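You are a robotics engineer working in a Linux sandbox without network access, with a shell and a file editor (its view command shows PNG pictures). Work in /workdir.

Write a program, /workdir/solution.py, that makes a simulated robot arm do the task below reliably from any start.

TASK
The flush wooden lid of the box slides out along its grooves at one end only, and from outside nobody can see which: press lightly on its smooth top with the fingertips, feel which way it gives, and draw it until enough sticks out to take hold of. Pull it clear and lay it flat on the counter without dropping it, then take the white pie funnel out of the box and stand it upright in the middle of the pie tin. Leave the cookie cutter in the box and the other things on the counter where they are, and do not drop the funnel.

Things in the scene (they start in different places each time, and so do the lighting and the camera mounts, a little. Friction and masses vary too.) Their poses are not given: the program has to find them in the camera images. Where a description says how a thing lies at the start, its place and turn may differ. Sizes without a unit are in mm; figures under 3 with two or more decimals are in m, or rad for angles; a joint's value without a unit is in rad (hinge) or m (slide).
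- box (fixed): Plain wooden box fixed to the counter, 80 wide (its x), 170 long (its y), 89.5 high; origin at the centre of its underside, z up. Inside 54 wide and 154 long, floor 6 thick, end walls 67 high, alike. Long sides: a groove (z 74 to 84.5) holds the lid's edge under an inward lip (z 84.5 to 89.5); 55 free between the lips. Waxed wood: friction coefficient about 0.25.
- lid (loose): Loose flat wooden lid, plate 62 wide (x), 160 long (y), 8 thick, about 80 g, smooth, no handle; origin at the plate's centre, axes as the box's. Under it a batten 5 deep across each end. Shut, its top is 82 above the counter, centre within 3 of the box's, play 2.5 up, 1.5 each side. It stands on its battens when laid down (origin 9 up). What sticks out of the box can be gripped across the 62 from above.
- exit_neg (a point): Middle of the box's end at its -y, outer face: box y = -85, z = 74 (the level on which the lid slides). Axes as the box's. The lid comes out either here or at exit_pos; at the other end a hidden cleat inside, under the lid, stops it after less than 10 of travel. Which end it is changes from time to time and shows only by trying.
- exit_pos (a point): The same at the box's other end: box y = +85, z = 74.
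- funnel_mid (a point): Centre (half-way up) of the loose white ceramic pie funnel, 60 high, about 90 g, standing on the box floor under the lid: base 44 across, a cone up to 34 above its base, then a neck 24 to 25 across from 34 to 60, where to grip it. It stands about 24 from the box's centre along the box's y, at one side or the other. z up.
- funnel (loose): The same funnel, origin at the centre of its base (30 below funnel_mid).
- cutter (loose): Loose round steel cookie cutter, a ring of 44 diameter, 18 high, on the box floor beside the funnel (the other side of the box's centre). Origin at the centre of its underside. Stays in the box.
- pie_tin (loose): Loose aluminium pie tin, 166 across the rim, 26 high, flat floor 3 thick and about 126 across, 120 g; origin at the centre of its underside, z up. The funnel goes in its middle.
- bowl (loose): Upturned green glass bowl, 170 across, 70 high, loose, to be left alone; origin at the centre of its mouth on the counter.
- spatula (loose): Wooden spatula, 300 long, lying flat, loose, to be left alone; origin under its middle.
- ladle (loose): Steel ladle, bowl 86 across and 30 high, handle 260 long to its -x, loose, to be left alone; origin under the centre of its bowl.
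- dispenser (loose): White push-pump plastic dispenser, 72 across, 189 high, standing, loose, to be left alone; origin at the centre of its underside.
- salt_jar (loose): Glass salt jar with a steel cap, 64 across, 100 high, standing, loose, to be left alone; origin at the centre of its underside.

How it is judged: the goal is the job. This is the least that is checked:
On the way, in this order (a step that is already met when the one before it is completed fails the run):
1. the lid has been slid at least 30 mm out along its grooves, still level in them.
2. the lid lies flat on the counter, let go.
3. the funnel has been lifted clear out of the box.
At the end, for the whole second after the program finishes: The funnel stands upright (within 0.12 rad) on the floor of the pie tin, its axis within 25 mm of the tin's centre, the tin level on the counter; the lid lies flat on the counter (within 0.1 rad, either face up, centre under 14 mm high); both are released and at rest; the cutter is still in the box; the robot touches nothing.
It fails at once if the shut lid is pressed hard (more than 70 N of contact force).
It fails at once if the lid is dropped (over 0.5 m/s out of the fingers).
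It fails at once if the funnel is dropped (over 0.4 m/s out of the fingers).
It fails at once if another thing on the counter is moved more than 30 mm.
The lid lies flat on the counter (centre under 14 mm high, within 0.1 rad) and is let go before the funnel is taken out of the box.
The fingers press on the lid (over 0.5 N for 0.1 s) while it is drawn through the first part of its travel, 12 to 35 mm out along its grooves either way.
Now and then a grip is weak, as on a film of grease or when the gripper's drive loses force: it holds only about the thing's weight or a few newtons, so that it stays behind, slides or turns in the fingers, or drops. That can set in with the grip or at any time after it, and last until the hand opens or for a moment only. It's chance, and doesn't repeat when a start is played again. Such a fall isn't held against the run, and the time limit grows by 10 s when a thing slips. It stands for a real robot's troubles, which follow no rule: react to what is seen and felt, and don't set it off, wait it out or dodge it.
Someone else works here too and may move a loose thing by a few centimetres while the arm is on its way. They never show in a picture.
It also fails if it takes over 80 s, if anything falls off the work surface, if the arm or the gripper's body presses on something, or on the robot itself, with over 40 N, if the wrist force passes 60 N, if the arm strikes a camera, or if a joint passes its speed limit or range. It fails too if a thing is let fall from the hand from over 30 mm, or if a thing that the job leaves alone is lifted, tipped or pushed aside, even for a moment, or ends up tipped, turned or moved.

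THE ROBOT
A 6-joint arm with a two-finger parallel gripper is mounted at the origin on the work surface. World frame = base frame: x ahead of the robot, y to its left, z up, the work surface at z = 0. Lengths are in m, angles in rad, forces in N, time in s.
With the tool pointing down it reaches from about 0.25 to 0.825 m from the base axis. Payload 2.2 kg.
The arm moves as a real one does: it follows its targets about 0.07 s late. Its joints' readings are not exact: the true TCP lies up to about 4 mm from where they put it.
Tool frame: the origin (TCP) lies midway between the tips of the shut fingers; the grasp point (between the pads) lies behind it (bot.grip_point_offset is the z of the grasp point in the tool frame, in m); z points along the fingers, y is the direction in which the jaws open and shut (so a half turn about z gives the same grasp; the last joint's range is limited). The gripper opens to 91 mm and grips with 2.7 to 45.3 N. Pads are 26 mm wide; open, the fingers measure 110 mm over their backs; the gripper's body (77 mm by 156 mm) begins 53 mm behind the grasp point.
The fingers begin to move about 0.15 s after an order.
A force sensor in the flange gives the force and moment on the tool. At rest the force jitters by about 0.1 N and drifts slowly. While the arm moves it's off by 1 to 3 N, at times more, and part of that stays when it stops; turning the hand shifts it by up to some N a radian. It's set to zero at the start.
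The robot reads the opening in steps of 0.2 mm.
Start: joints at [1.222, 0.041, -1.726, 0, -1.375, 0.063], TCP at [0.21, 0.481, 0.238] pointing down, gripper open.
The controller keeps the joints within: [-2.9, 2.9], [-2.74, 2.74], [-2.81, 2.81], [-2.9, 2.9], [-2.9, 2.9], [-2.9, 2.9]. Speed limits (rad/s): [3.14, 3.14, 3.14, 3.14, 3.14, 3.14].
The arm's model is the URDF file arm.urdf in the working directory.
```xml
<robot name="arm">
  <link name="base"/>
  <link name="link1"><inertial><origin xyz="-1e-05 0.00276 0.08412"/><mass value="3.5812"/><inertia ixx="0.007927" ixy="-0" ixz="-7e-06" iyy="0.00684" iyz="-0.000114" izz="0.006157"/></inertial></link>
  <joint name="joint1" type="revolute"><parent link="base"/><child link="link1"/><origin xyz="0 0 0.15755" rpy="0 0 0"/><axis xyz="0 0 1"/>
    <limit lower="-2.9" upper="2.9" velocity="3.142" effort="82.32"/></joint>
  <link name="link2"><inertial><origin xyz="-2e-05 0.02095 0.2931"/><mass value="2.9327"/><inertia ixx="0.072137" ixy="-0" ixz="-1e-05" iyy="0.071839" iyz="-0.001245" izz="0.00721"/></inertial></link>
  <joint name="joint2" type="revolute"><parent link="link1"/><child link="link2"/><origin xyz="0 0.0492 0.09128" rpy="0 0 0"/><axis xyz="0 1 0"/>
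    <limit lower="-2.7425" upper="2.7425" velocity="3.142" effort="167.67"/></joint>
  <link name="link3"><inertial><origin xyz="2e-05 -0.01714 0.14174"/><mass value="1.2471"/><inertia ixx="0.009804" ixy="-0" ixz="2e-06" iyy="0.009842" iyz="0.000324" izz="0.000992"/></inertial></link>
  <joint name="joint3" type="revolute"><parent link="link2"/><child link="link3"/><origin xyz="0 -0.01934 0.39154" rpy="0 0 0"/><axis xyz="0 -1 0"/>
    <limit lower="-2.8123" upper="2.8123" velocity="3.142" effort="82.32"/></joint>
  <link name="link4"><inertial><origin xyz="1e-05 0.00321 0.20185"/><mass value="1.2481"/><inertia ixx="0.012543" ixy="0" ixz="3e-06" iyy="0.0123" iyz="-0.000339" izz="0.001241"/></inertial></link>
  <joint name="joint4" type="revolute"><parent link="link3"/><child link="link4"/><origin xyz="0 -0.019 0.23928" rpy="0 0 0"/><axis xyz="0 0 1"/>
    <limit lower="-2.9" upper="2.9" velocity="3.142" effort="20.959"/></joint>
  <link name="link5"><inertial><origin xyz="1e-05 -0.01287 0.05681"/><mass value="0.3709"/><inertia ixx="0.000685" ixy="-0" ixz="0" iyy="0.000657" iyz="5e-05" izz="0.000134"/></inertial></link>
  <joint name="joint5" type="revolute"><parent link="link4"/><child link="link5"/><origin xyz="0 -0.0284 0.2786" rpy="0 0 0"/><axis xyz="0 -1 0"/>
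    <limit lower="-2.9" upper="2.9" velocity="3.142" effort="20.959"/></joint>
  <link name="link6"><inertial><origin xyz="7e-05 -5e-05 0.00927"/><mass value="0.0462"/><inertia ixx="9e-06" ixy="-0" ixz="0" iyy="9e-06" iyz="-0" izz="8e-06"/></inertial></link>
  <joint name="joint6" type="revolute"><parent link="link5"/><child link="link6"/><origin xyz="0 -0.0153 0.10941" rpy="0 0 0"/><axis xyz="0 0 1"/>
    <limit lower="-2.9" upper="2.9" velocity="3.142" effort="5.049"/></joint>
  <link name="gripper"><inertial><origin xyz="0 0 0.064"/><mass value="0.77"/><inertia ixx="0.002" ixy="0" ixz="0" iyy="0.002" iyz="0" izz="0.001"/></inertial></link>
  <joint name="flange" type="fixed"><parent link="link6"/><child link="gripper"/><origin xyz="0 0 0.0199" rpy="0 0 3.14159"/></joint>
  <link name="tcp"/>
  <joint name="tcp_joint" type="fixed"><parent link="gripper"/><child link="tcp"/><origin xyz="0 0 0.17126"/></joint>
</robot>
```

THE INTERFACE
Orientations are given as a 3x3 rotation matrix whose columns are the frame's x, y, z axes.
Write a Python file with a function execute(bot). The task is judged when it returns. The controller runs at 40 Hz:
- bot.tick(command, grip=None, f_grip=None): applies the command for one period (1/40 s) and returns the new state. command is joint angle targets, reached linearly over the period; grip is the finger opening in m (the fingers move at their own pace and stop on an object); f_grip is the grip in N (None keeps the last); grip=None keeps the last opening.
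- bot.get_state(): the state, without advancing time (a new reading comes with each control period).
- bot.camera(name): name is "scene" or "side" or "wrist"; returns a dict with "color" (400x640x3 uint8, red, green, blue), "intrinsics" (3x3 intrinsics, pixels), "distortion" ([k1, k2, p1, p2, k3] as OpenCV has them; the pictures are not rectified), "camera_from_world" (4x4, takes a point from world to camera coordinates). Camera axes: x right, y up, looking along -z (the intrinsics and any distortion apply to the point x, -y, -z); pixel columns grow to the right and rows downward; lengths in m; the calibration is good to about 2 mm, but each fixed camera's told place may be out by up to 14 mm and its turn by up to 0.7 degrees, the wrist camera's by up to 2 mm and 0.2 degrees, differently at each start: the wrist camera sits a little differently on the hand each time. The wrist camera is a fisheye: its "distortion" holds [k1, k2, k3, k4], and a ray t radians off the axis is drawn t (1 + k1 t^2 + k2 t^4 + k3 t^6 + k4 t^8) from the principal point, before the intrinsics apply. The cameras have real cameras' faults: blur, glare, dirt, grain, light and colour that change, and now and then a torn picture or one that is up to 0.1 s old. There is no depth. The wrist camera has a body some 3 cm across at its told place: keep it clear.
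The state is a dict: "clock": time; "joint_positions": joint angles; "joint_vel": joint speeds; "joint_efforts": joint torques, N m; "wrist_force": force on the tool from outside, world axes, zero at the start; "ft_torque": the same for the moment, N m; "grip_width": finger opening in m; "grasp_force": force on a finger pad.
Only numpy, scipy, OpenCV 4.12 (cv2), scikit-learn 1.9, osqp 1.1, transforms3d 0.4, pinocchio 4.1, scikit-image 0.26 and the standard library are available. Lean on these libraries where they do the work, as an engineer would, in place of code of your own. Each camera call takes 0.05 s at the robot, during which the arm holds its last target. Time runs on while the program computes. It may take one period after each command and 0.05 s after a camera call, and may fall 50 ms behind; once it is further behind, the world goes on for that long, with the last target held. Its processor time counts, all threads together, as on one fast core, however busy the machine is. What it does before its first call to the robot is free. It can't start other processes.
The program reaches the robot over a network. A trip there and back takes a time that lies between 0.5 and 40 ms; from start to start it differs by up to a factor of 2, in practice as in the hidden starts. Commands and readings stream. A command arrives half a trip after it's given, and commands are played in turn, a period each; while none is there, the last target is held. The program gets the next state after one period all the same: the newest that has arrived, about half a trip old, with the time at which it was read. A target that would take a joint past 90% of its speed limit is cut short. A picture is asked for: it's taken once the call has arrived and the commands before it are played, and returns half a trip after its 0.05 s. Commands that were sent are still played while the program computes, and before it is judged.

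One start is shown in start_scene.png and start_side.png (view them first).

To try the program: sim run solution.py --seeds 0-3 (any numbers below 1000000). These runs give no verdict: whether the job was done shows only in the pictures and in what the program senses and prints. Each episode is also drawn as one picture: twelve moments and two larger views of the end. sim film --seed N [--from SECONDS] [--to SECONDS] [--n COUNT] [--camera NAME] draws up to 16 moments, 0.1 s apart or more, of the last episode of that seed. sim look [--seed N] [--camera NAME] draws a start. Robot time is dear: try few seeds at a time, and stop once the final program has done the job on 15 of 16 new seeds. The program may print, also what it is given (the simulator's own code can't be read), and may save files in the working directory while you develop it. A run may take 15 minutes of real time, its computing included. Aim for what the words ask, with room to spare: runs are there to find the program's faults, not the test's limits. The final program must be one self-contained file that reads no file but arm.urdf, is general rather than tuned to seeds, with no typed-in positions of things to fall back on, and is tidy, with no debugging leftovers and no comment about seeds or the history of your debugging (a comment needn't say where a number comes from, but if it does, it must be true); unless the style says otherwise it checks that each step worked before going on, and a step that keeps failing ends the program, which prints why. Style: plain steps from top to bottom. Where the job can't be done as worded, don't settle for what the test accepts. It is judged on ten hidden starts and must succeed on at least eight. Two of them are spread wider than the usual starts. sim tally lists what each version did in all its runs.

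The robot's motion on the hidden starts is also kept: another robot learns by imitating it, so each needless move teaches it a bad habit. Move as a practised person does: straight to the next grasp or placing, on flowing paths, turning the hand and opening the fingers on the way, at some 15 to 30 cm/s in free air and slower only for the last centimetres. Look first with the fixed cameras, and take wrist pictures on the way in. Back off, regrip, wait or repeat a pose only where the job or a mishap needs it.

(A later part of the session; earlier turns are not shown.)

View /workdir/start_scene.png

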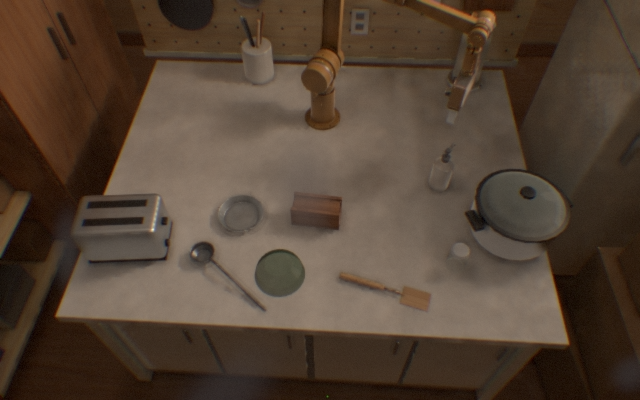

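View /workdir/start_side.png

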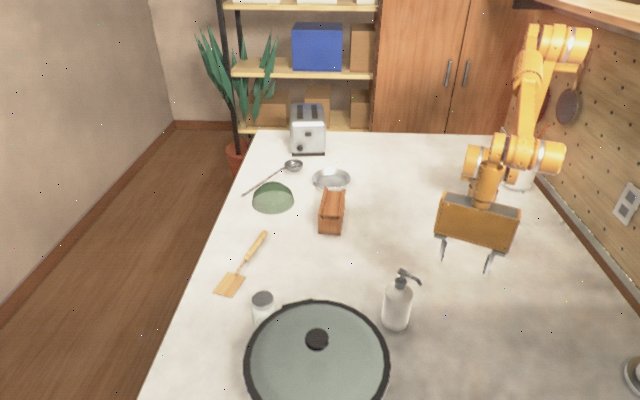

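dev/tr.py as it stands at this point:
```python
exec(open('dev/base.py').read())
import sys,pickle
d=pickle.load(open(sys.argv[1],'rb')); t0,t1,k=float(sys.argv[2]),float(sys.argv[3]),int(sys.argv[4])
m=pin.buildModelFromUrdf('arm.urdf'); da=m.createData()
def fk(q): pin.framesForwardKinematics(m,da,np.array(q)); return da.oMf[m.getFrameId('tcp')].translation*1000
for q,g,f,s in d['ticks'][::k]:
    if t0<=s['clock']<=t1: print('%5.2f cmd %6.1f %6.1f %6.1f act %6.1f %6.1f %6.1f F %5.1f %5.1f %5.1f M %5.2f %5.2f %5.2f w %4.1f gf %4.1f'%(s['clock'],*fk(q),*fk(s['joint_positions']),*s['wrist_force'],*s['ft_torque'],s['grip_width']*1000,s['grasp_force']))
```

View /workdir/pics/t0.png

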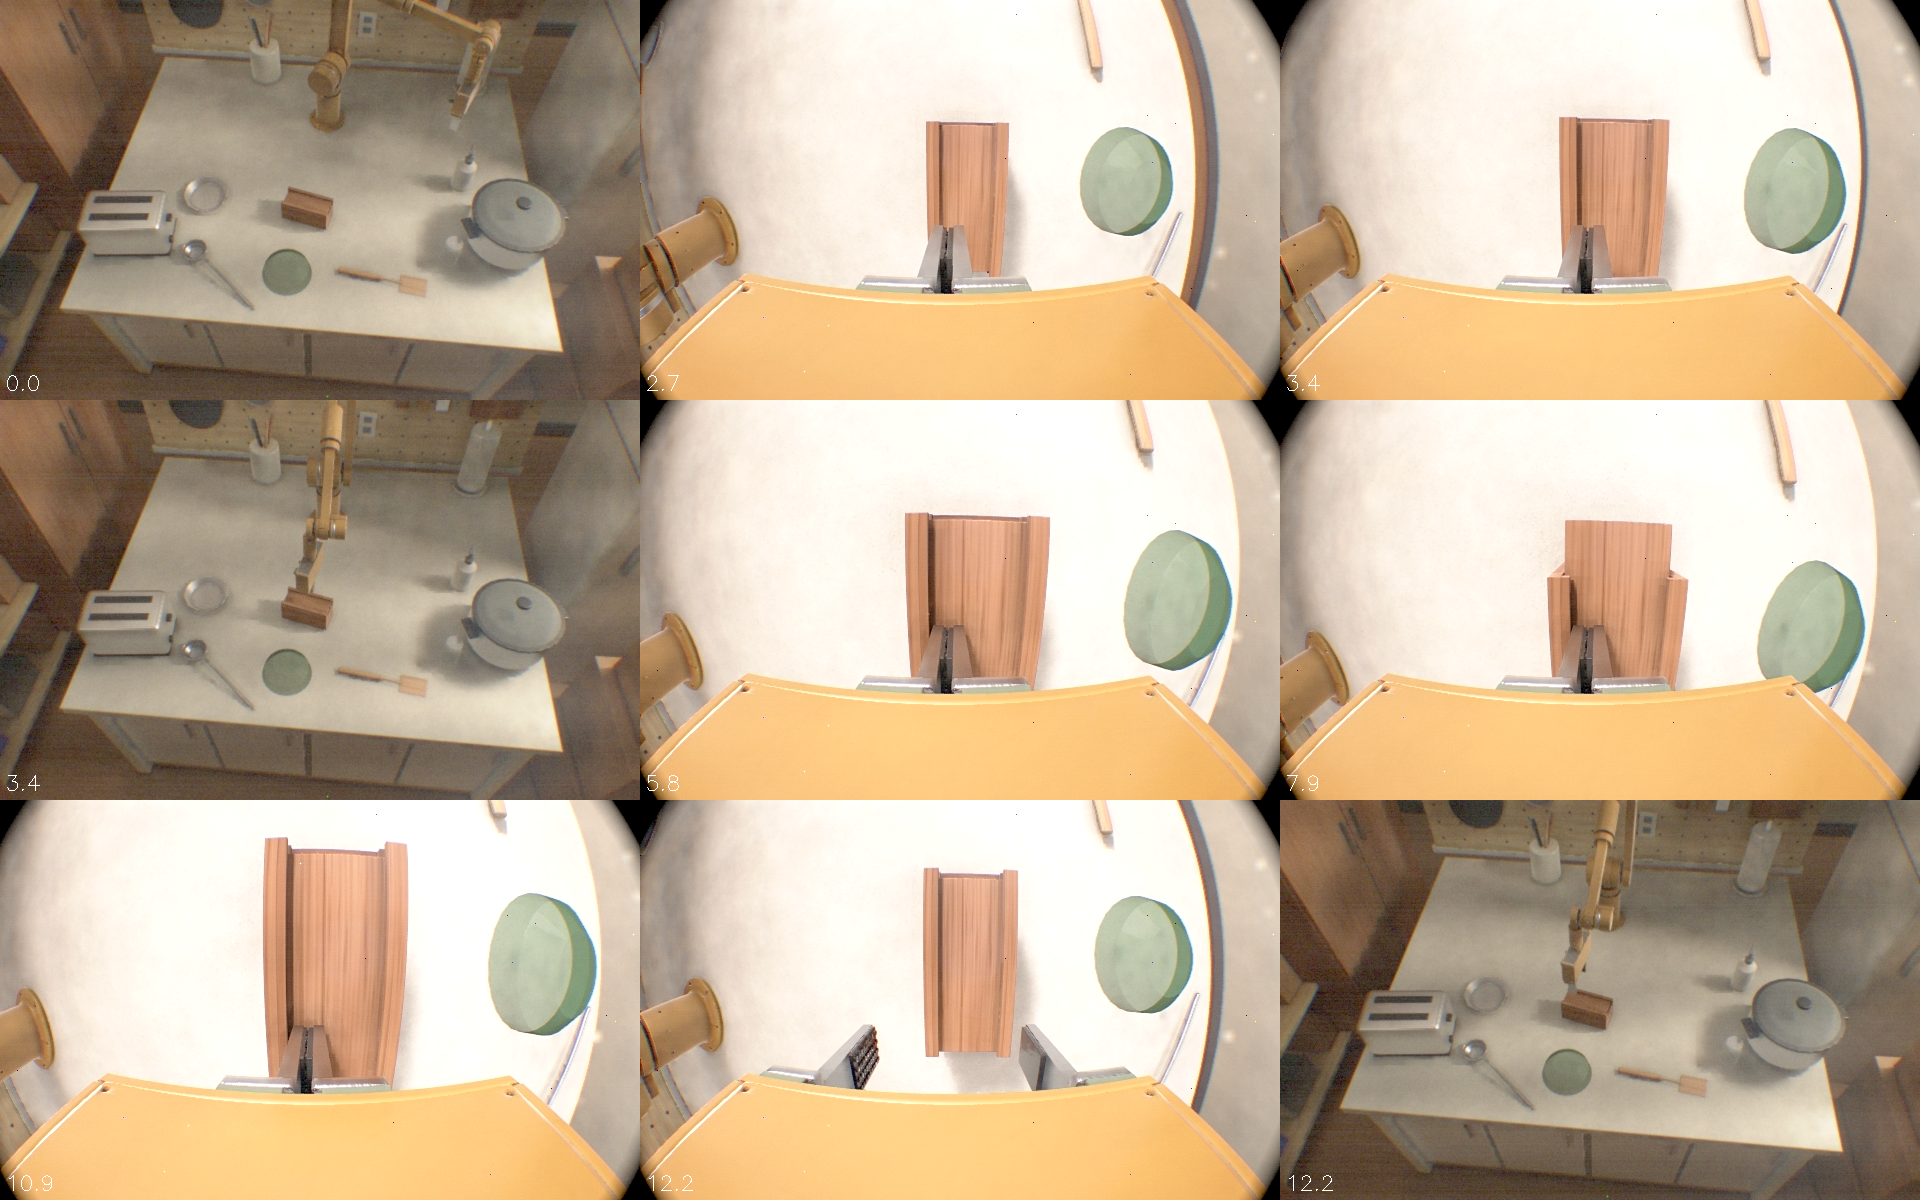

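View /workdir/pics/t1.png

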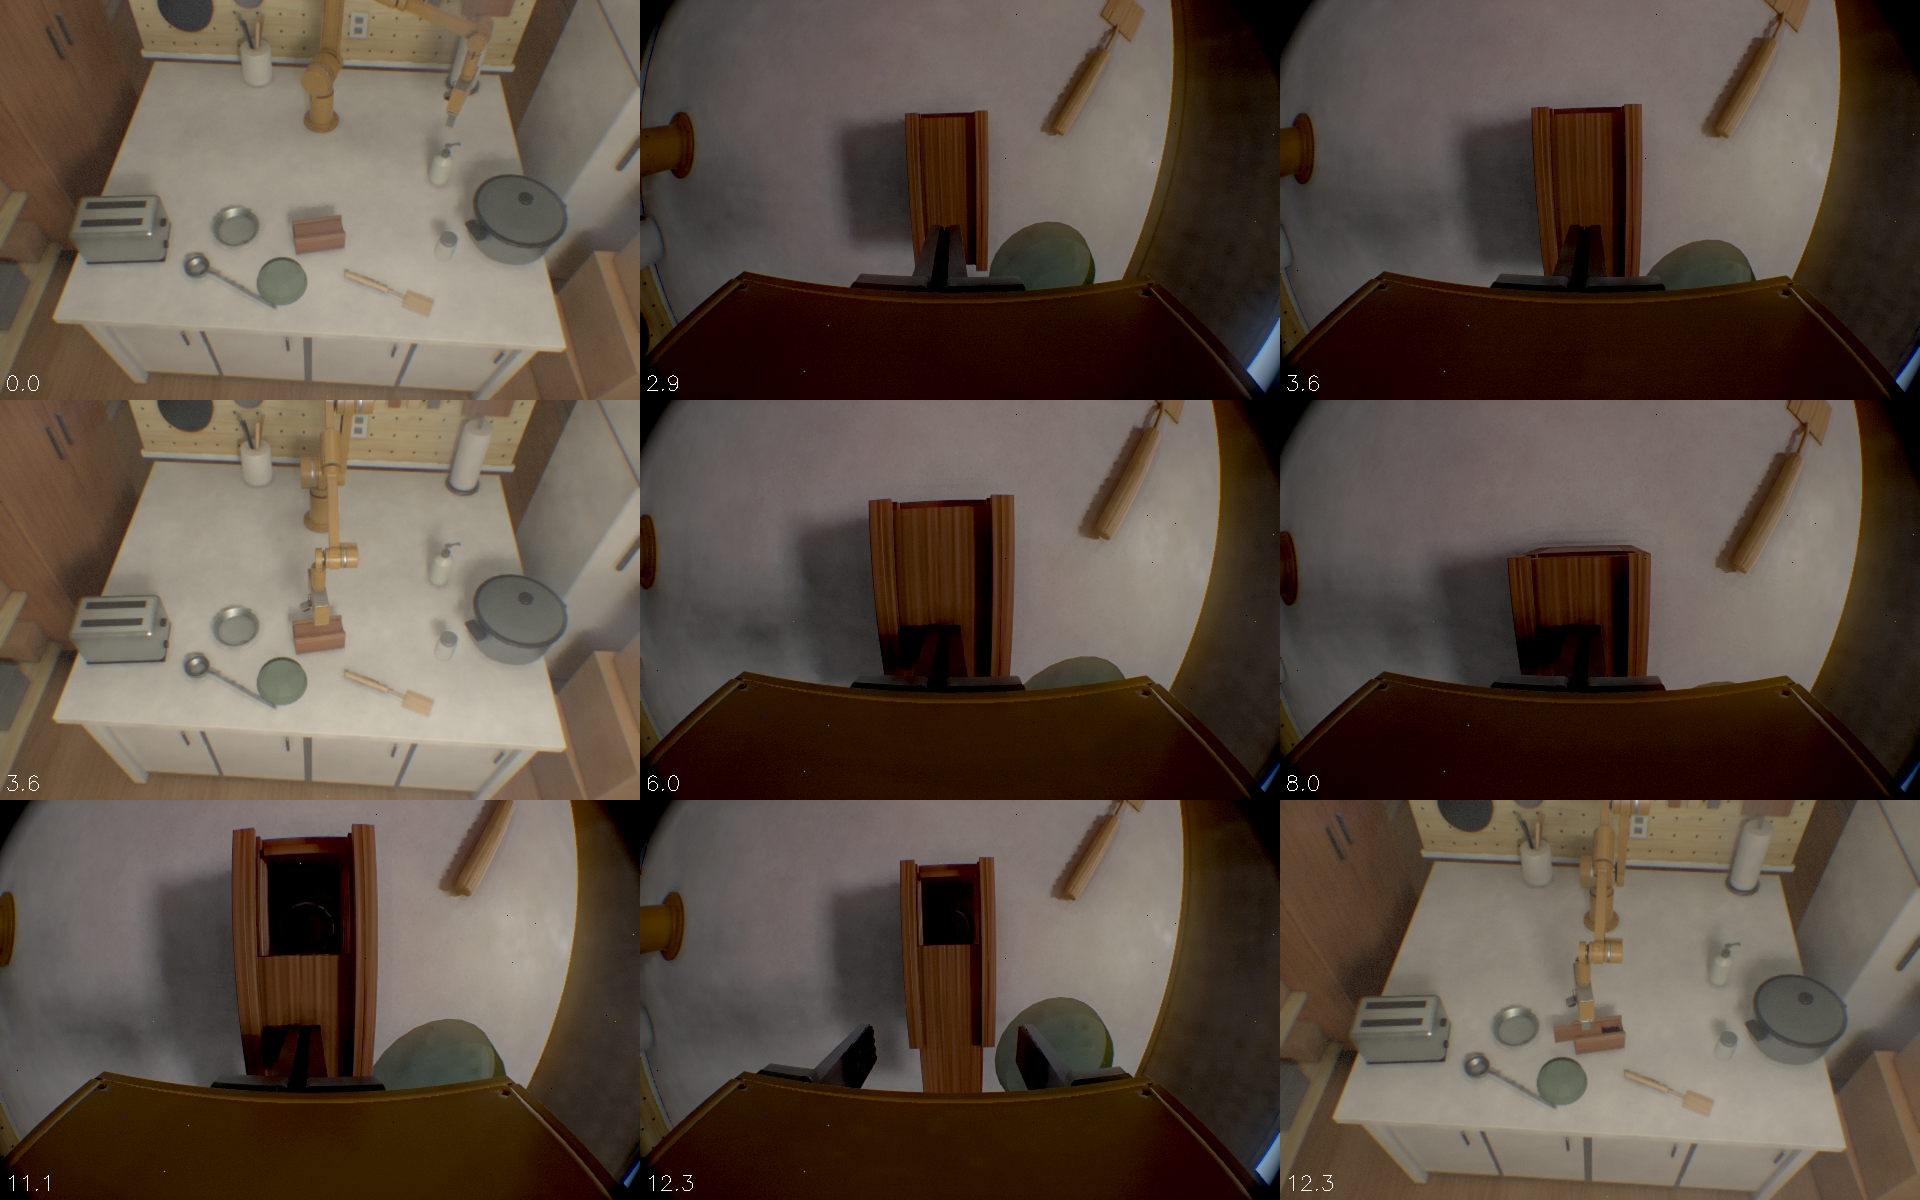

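```bash
cd /workdir; python dev/tr.py $(ls data/e1_*|tail -1) 5.3 11.3 2
```

View /workdir/pics/film_30_1.png

```text
 5.33 cmd  614.6   22.3   83.6 act  614.6   22.3   84.3 F   1.2   2.6   0.5 M  0.02 -0.00 -0.02 w  0.5 gf  0.0
 5.38 cmd  614.6   22.3   83.1 act  614.6   22.3   83.8 F   1.3   2.2   0.8 M  0.02  0.00 -0.03 w  0.5 gf  0.0
 5.43 cmd  614.6   22.3   82.6 act  614.6   22.3   83.3 F   1.4   1.8   0.6 M  0.03 -0.00 -0.03 w  0.5 gf  0.0
 5.48 cmd  614.6   22.3   82.1 act  614.6   22.3   82.8 F   1.2   2.2   0.5 M  0.02  0.00 -0.01 w  0.5 gf  0.0
 5.53 cmd  614.6   22.3   81.6 act  614.6   22.3   82.3 F   1.6   2.1   0.9 M  0.03  0.01 -0.02 w  0.5 gf  0.0
 5.58 cmd  614.6   22.3   81.1 act  614.6   22.3   81.8 F   1.1   2.0   0.7 M  0.03 -0.01 -0.02 w  0.5 gf  0.0
 5.63 cmd  614.6   22.3   80.6 act  614.6   22.3   81.3 F   1.2   2.1   0.6 M  0.01  0.02 -0.01 w  0.5 gf  0.0
 5.68 cmd  614.6   22.3   80.1 act  614.6   22.3   80.8 F   0.6   2.3   3.5 M  0.07  0.02 -0.01 w  0.5 gf  2.2
 5.73 cmd  614.6   22.3   79.9 act  614.6   22.3   80.8 F  -0.2   2.1   5.9 M  0.04  0.20 -0.00 w  0.5 gf  2.6
 5.78 cmd  614.6   22.3   79.9 act  614.6   22.3   80.8 F  -0.6   2.1   6.2 M  0.05  0.29 -0.01 w  0.5 gf  2.9
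 5.83 cmd  614.6   22.3   79.9 act  614.7   22.3   80.8 F  -1.1   1.8   6.4 M  0.04  0.35 -0.02 w  0.5 gf  2.9
 5.88 cmd  614.6   22.3   79.9 act  614.7   22.3   80.8 F  -1.2   1.9   6.4 M  0.03  0.36 -0.00 w  0.5 gf  3.0
 5.93 cmd  614.6   22.3   79.9 act  614.7   22.3   80.8 F  -1.1   1.8   6.4 M  0.02  0.36 -0.01 w  0.5 gf  3.0
 6.05 cmd  614.6   22.3   79.9 act  614.7   22.3   80.8 F  -1.1   2.1   6.4 M  0.03  0.34  0.00 w  0.5 gf  3.0
 6.10 cmd  614.6   22.3   79.8 act  614.7   22.3   80.8 F  -1.3   1.9   6.7 M  0.03  0.34 -0.01 w  0.5 gf  3.0
 6.15 cmd  614.6   22.3   79.8 act  614.7   22.3   80.8 F  -1.2   1.9   6.5 M  0.02  0.35 -0.01 w  0.5 gf  3.0
 6.20 cmd  614.6   22.3   79.8 act  614.7   22.3   80.8 F  -1.1   2.0   6.6 M  0.03  0.36  0.00 w  0.5 gf  3.0
 6.25 cmd  614.6   22.3   79.8 act  614.7   22.3   80.8 F  -1.2   2.0   6.6 M  0.02  0.36 -0.01 w  0.5 gf  3.0
 6.30 cmd  614.6   22.3   79.7 act  614.7   22.3   80.8 F  -1.1   1.8   6.4 M  0.03  0.35 -0.00 w  0.5 gf  3.0
 6.35 cmd  614.6   22.3   79.7 act  614.7   22.3   80.8 F  -1.1   1.7   6.3 M  0.03  0.35  0.00 w  0.5 gf  3.0
 6.40 cmd  614.6   22.3   79.7 act  614.7   22.3   80.8 F  -1.2   1.8   6.5 M  0.03  0.36 -0.02 w  0.5 gf  3.0
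 6.45 cmd  614.6   22.3   79.7 act  614.7   22.3   80.8 F  -1.2   1.8   6.5 M  0.02  0.35 -0.03 w  0.5 gf  3.0
 6.50 cmd  614.6   22.3   79.7 act  614.7   22.3   80.8 F  -1.2   1.9   6.5 M  0.04  0.35 -0.01 w  0.5 gf  3.0
 6.55 cmd  614.4   23.0   79.6 act  614.7   22.3   80.8 F  -1.1   1.9   6.4 M  0.03  0.36 -0.01 w  0.5 gf  3.0
 6.60 cmd  614.1   24.5   79.6 act  614.7   22.3   80.8 F  -1.0   2.0   6.4 M  0.03  0.35 -0.01 w  0.5 gf  3.0
 6.65 cmd  613.8   26.0   79.6 act  614.9   22.6   80.8 F  -0.2   0.5   5.9 M -0.27  0.17 -0.02 w  0.5 gf  2.7
 6.70 cmd  613.5   27.4   79.5 act  615.3   23.5   80.8 F   0.2  -0.7   7.8 M -0.39  0.01 -0.01 w  0.5 gf  3.6
 6.75 cmd  613.2   28.9   79.6 act  615.3   24.4   80.8 F   1.0  -1.1   9.7 M -0.50 -0.00 -0.03 w  0.5 gf  4.7
 6.80 cmd  612.9   30.4   79.6 act  615.3   25.4   80.8 F   1.4  -1.2  10.1 M -0.56 -0.02 -0.04 w  0.5 gf  5.2
 6.85 cmd  612.6   31.9   79.7 act  615.2   26.4   80.7 F   0.6  -4.2  12.3 M -1.19  0.12 -0.02 w  0.5 gf  6.2
 6.90 cmd  612.4   33.3   79.8 act  615.2   26.9   80.8 F   1.8  -4.7  12.4 M -1.20 -0.08 -0.04 w  0.5 gf  6.3
 6.95 cmd  612.1   34.8   79.9 act  615.1   27.7   80.7 F   2.0  -5.0  14.0 M -1.30 -0.10 -0.03 w  0.5 gf  6.9
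 7.00 cmd  611.8   36.3   80.0 act  615.0   28.8   80.7 F   2.6  -6.0  15.3 M -1.41 -0.12 -0.06 w  0.5 gf  7.5
 7.05 cmd  611.5   37.7   80.1 act  614.9   30.1   80.8 F   3.6  -5.3  12.5 M -1.20 -0.26 -0.04 w  0.5 gf  6.5
 7.10 cmd  611.2   39.2   80.2 act  614.6   31.6   80.8 F   2.6  -5.1  12.7 M -1.17 -0.29 -0.04 w  0.5 gf  6.4
 7.15 cmd  610.9   40.7   80.3 act  614.2   33.1   80.8 F   2.6  -4.6  12.6 M -1.14 -0.28 -0.03 w  0.5 gf  6.2
 7.20 cmd  610.6   42.1   80.4 act  613.9   34.7   80.8 F   2.4  -4.9  12.0 M -1.13 -0.27 -0.03 w  0.5 gf  6.1
 7.25 cmd  610.3   43.6   80.5 act  613.5   36.2   80.8 F   2.2  -4.7  11.8 M -1.11 -0.28 -0.04 w  0.5 gf  6.0
 7.30 cmd  610.0   45.1   80.6 act  613.2   37.7   80.8 F   2.3  -4.8  11.3 M -1.09 -0.28 -0.02 w  0.5 gf  5.9
 7.35 cmd  609.7   46.6   80.7 act  612.8   39.2   80.8 F   2.2  -4.9  11.8 M -1.06 -0.27 -0.05 w  0.5 gf  5.8
 7.40 cmd  609.4   48.0   80.8 act  612.5   40.7   80.8 F   2.8  -4.6  11.6 M -1.06 -0.26 -0.02 w  0.5 gf  5.7
 7.45 cmd  609.1   49.5   80.8 act  612.1   42.3   80.8 F   2.2  -4.0  11.3 M -1.02 -0.27 -0.04 w  0.5 gf  5.6
 7.50 cmd  608.8   51.0   80.9 act  611.8   43.8   80.8 F   2.1  -3.7  11.5 M -1.00 -0.26 -0.03 w  0.5 gf  5.5
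 7.55 cmd  608.5   52.4   81.0 act  611.5   45.3   80.8 F   2.2  -4.1  10.9 M -1.01 -0.26 -0.02 w  0.5 gf  5.5
 7.60 cmd  608.2   53.9   81.0 act  611.1   46.8   80.8 F   2.6  -3.6  10.6 M -0.96 -0.26 -0.03 w  0.5 gf  5.4
 7.65 cmd  607.9   55.4   81.1 act  610.8   48.3   80.8 F   2.9  -4.3  10.6 M -0.97 -0.25 -0.03 w  0.5 gf  5.3
 7.70 cmd  607.6   56.8   81.2 act  610.4   49.8   80.8 F   3.0  -3.9  10.6 M -0.96 -0.25 -0.04 w  0.5 gf  5.2
 7.75 cmd  607.3   58.3   81.2 act  610.1   51.3   80.8 F   3.0  -4.3  11.2 M -0.94 -0.26 -0.04 w  0.5 gf  5.2
 7.80 cmd  607.2   59.1   81.3 act  609.8   52.8   80.8 F   2.6  -3.7  11.1 M -0.92 -0.25 -0.04 w  0.5 gf  5.1
 7.85 cmd  607.2   59.1   81.3 act  609.5   54.0   80.8 F   2.4  -2.8  10.1 M -0.89 -0.24 -0.04 w  0.5 gf  5.0
 7.90 cmd  607.2   59.1   81.4 act  609.4   54.5   80.8 F   2.8  -3.3   9.8 M -0.87 -0.25 -0.05 w  0.5 gf  4.9
 7.95 cmd  607.2   59.1   81.4 act  609.4   54.5   80.8 F   2.8  -3.5   9.7 M -0.86 -0.25 -0.05 w  0.5 gf  4.9
 8.00 cmd  607.2   59.1   81.5 act  609.4   54.5   80.8 F   2.8  -3.4  10.0 M -0.89 -0.24 -0.04 w  0.5 gf  4.9
 8.12 cmd  607.3   58.3   81.5 act  609.4   54.5   80.8 F   2.6  -3.6  10.0 M -0.88 -0.26 -0.05 w  0.5 gf  4.9
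 8.17 cmd  607.6   56.8   81.6 act  609.4   54.5   80.8 F   2.8  -3.4   9.8 M -0.88 -0.24 -0.05 w  0.5 gf  4.9
 8.22 cmd  607.9   55.4   81.6 act  609.4   54.5   80.8 F   2.8  -3.1   9.6 M -0.86 -0.25 -0.04 w  0.5 gf  4.9
 8.27 cmd  608.2   53.9   81.6 act  609.4   54.4   80.8 F   2.0   1.7   9.8 M  0.13 -0.17 -0.04 w  0.5 gf  5.0
 8.32 cmd  608.5   52.4   81.7 act  609.4   54.4   80.8 F   1.7   4.4  10.2 M  0.67 -0.11 -0.06 w  0.5 gf  5.1
 8.37 cmd  608.8   51.0   81.7 act  609.4   54.1   80.8 F   0.6   5.0  12.0 M  0.77  0.04 -0.05 w  0.5 gf  5.7
 8.42 cmd  609.1   49.5   81.8 act  609.4   53.4   80.8 F   0.7   5.6  12.2 M  0.79  0.10 -0.03 w  0.5 gf  5.9
 8.47 cmd  609.4   48.0   81.9 act  609.6   52.2   80.8 F   0.6   5.5  11.8 M  0.78  0.08 -0.01 w  0.5 gf  5.9
 8.52 cmd  609.7   46.6   82.0 act  609.7   50.9   80.8 F   0.5   5.7  12.0 M  0.78  0.02 -0.01 w  0.5 gf  5.9
 8.57 cmd  610.0   45.1   82.1 act  609.8   49.5   80.8 F   0.7   5.6  11.7 M  0.77  0.03  0.00 w  0.5 gf  5.9
 8.62 cmd  610.3   43.6   82.2 act  609.9   48.0   80.8 F   0.7   6.1  11.5 M  0.76  0.03  0.01 w  0.5 gf  5.9
 8.67 cmd  610.6   42.1   82.2 act  610.0   46.5   80.8 F   0.6   5.8  11.8 M  0.77  0.01  0.00 w  0.5 gf  5.8
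 8.72 cmd  610.9   40.7   82.3 act  610.1   45.1   80.8 F   0.7   5.8  11.5 M  0.77  0.02  0.02 w  0.5 gf  5.8
 8.77 cmd  611.2   39.2   82.4 act  610.2   43.6   80.8 F   1.5   6.0  11.6 M  0.77  0.01 -0.02 w  0.5 gf  5.8
 8.82 cmd  611.5   37.7   82.5 act  610.3   42.1   80.8 F   0.9   5.6  12.0 M  0.77  0.02  0.00 w  0.5 gf  5.8
 8.87 cmd  611.8   36.3   82.6 act  610.4   40.6   80.8 F   0.5   5.8  12.3 M  0.80  0.01 -0.00 w  0.5 gf  5.8
 8.92 cmd  612.1   34.8   82.7 act  610.5   39.1   80.8 F   0.2   5.9  11.7 M  0.79 -0.00  0.00 w  0.5 gf  5.8
 8.97 cmd  612.4   33.3   82.7 act  610.6   37.6   80.8 F   0.8   5.7  11.4 M  0.74  0.01 -0.01 w  0.5 gf  5.8
 9.02 cmd  612.6   31.9   82.8 act  610.7   36.1   80.8 F   1.6   5.5  10.7 M  0.79 -0.07 -0.03 w  0.5 gf  5.6
 9.07 cmd  612.9   30.4   82.9 act  610.9   34.6   80.8 F   2.3   5.4   7.7 M  0.67 -0.19 -0.02 w  0.5 gf  3.9
 9.12 cmd  613.2   28.9   82.8 act  611.2   33.1   80.8 F   3.0   4.8   7.5 M  0.70 -0.34 -0.01 w  0.5 gf  3.7
 9.17 cmd  613.5   27.4   82.8 act  611.5   31.6   80.8 F   2.9   4.8   7.4 M  0.70 -0.32 -0.03 w  0.5 gf  3.6
 9.22 cmd  613.8   26.0   82.8 act  611.8   30.1   80.8 F   2.9   5.5   8.1 M  0.70 -0.27 -0.02 w  0.5 gf  3.8
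 9.27 cmd  614.1   24.5   82.8 act  612.2   28.7   80.8 F   2.6   5.9   7.3 M  0.69 -0.24 -0.01 w  0.5 gf  3.8
 9.32 cmd  614.4   23.0   82.8 act  612.5   27.2   80.8 F   2.3   6.2   7.6 M  0.69 -0.25 -0.01 w  0.5 gf  3.8
 9.37 cmd  614.7   21.6   82.8 act  612.8   25.7   80.8 F   2.4   5.3   7.9 M  0.69 -0.22 -0.00 w  0.5 gf  3.9
 9.42 cmd  615.0   20.1   82.8 act  613.2   24.3   80.8 F   2.1   5.6   7.5 M  0.66 -0.19 -0.00 w  0.5 gf  3.9
 9.47 cmd  615.3   18.6   82.8 act  613.5   22.8   80.8 F   2.5   5.3   7.7 M  0.67 -0.18 -0.03 w  0.5 gf  4.0
 9.52 cmd  615.6   17.1   82.8 act  613.9   21.3   80.8 F   2.1   5.5   8.4 M  0.66 -0.16 -0.01 w  0.5 gf  4.0
 9.57 cmd  615.9   15.7   82.8 act  614.2   19.9   80.8 F   2.2   5.3   8.5 M  0.66 -0.14 -0.02 w  0.5 gf  4.1
 9.62 cmd  616.2   14.2   82.9 act  614.6   18.4   80.8 F   1.8   5.8   8.7 M  0.66 -0.11 -0.01 w  0.5 gf  4.1
 9.67 cmd  616.5   12.7   82.9 act  614.9   16.9   80.8 F   2.2   5.3   8.4 M  0.66 -0.09 -0.00 w  0.5 gf  4.1
 9.72 cmd  616.8   11.3   82.9 act  615.3   15.4   80.8 F   1.8   5.5   8.7 M  0.65 -0.07 -0.00 w  0.5 gf  4.1
 9.77 cmd  617.1    9.8   82.9 act  615.6   14.0   80.8 F   1.2   5.2   9.1 M  0.65 -0.04  0.01 w  0.5 gf  4.1
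 9.82 cmd  617.4    8.3   82.9 act  615.9   12.5   80.8 F   1.1   5.1   8.7 M  0.63 -0.02 -0.01 w  0.5 gf  4.1
 9.87 cmd  617.7    6.9   83.0 act  616.3   11.0   80.8 F   2.2   5.1   7.3 M  0.67 -0.24 -0.01 w  0.5 gf  3.8
 9.92 cmd  618.0    5.4   83.0 act  616.6    9.6   80.8 F   1.6   5.3   7.1 M  0.67 -0.21 -0.00 w  0.5 gf  3.7
 9.97 cmd  618.3    3.9   82.9 act  616.9    8.1   80.8 F   2.0   5.0   6.6 M  0.65 -0.23 -0.01 w  0.5 gf  3.7
10.02 cmd  618.6    2.4   82.9 act  617.3    6.7   80.8 F   2.3   5.6   7.0 M  0.69 -0.24  0.00 w  0.5 gf  3.8
10.07 cmd  618.9    1.0   82.9 act  617.6    5.2   80.8 F   2.9   5.4   7.3 M  0.69 -0.26 -0.02 w  0.5 gf  3.8
10.12 cmd  619.2   -0.5   82.9 act  618.0    3.8   80.8 F   2.8   5.3   7.5 M  0.71 -0.26 -0.01 w  0.5 gf  3.7
10.17 cmd  619.5   -2.0   82.9 act  618.3    2.3   80.8 F   3.1   5.5   8.2 M  0.71 -0.29 -0.04 w  0.5 gf  3.7
10.22 cmd  619.8   -3.4   82.9 act  618.6    0.9   80.8 F   3.7   5.0   7.0 M  0.71 -0.31 -0.05 w  0.5 gf  3.6
10.27 cmd  620.1   -4.9   82.9 act  619.0   -0.6   80.8 F   3.5   5.2   7.1 M  0.70 -0.32 -0.03 w  0.5 gf  3.6
10.32 cmd  620.4   -6.4   82.9 act  619.3   -2.0   80.8 F   3.3   5.5   7.5 M  0.74 -0.32 -0.03 w  0.5 gf  3.8
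10.37 cmd  620.7   -7.9   82.9 act  619.6   -3.5   80.8 F   3.3   5.4   7.4 M  0.72 -0.33 -0.03 w  0.5 gf  3.7
10.42 cmd  620.9   -9.3   82.9 act  619.9   -4.9   80.8 F   3.1   5.6   7.3 M  0.71 -0.30 -0.03 w  0.5 gf  3.7
10.47 cmd  621.2  -10.8   82.9 act  620.2   -6.4   80.8 F   3.5   5.9   7.6 M  0.74 -0.33 -0.04 w  0.5 gf  3.7
10.52 cmd  621.5  -12.3   82.9 act  620.5   -7.9   80.8 F   3.4   5.7   7.6 M  0.72 -0.29 -0.03 w  0.5 gf  3.6
10.57 cmd  621.8  -13.7   82.9 act  620.8   -9.3   80.8 F   3.1   6.0   6.8 M  0.73 -0.32 -0.05 w  0.5 gf  3.6
10.62 cmd  622.1  -15.2   82.9 act  621.1  -10.8   80.8 F   3.8   5.7   6.8 M  0.69 -0.31 -0.03 w  0.5 gf  3.6
10.67 cmd  622.4  -16.7   82.8 act  621.4  -12.2   80.8 F   3.1   5.8   7.3 M  0.74 -0.33 -0.02 w  0.5 gf  3.6
10.72 cmd  622.7  -18.1   82.8 act  621.7  -13.7   80.8 F   2.9   5.3   7.5 M  0.72 -0.31 -0.04 w  0.5 gf  3.7
10.77 cmd  623.0  -19.6   82.8 act  622.0  -15.2   80.8 F   2.9   5.1   7.2 M  0.71 -0.32 -0.03 w  0.5 gf  3.7
10.82 cmd  623.3  -21.1   82.8 act  622.4  -16.6   80.8 F   3.4   6.1   7.4 M  0.76 -0.34 -0.02 w  0.5 gf  3.7
10.87 cmd  623.5  -21.8   82.8 act  622.6  -18.1   80.8 F   3.1   6.0   7.7 M  0.73 -0.30 -0.02 w  0.5 gf  3.8
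10.92 cmd  623.5  -21.8   82.8 act  622.9  -19.3   80.8 F   3.4   5.6   7.4 M  0.70 -0.30 -0.04 w  0.5 gf  3.8
10.97 cmd  623.5  -21.8   82.8 act  623.0  -19.7   80.8 F   3.3   5.7   7.4 M  0.72 -0.31 -0.02 w  0.5 gf  3.8
11.02 cmd  623.5  -21.8   82.8 act  623.0  -19.7   80.8 F   3.3   5.7   7.3 M  0.71 -0.34 -0.02 w  0.5 gf  3.8
11.07 cmd  623.5  -21.8   82.8 act  623.0  -19.7   80.8 F   3.4   5.7   7.3 M  0.71 -0.33 -0.03 w  0.5 gf  3.8
11.18 cmd  623.5  -21.8   82.8 act  623.0  -19.7   80.8 F   3.4   5.7   7.2 M  0.70 -0.34 -0.02 w  0.5 gf  3.8
11.23 cmd  623.5  -21.8   83.1 act  623.0  -19.7   80.8 F   3.3   5.5   7.3 M  0.71 -0.33 -0.02 w  0.5 gf  3.8
11.28 cmd  623.5  -21.8   84.0 act  623.0  -19.7   80.8 F   3.5   5.6   7.3 M  0.70 -0.34 -0.03 w  0.5 gf  3.8
```

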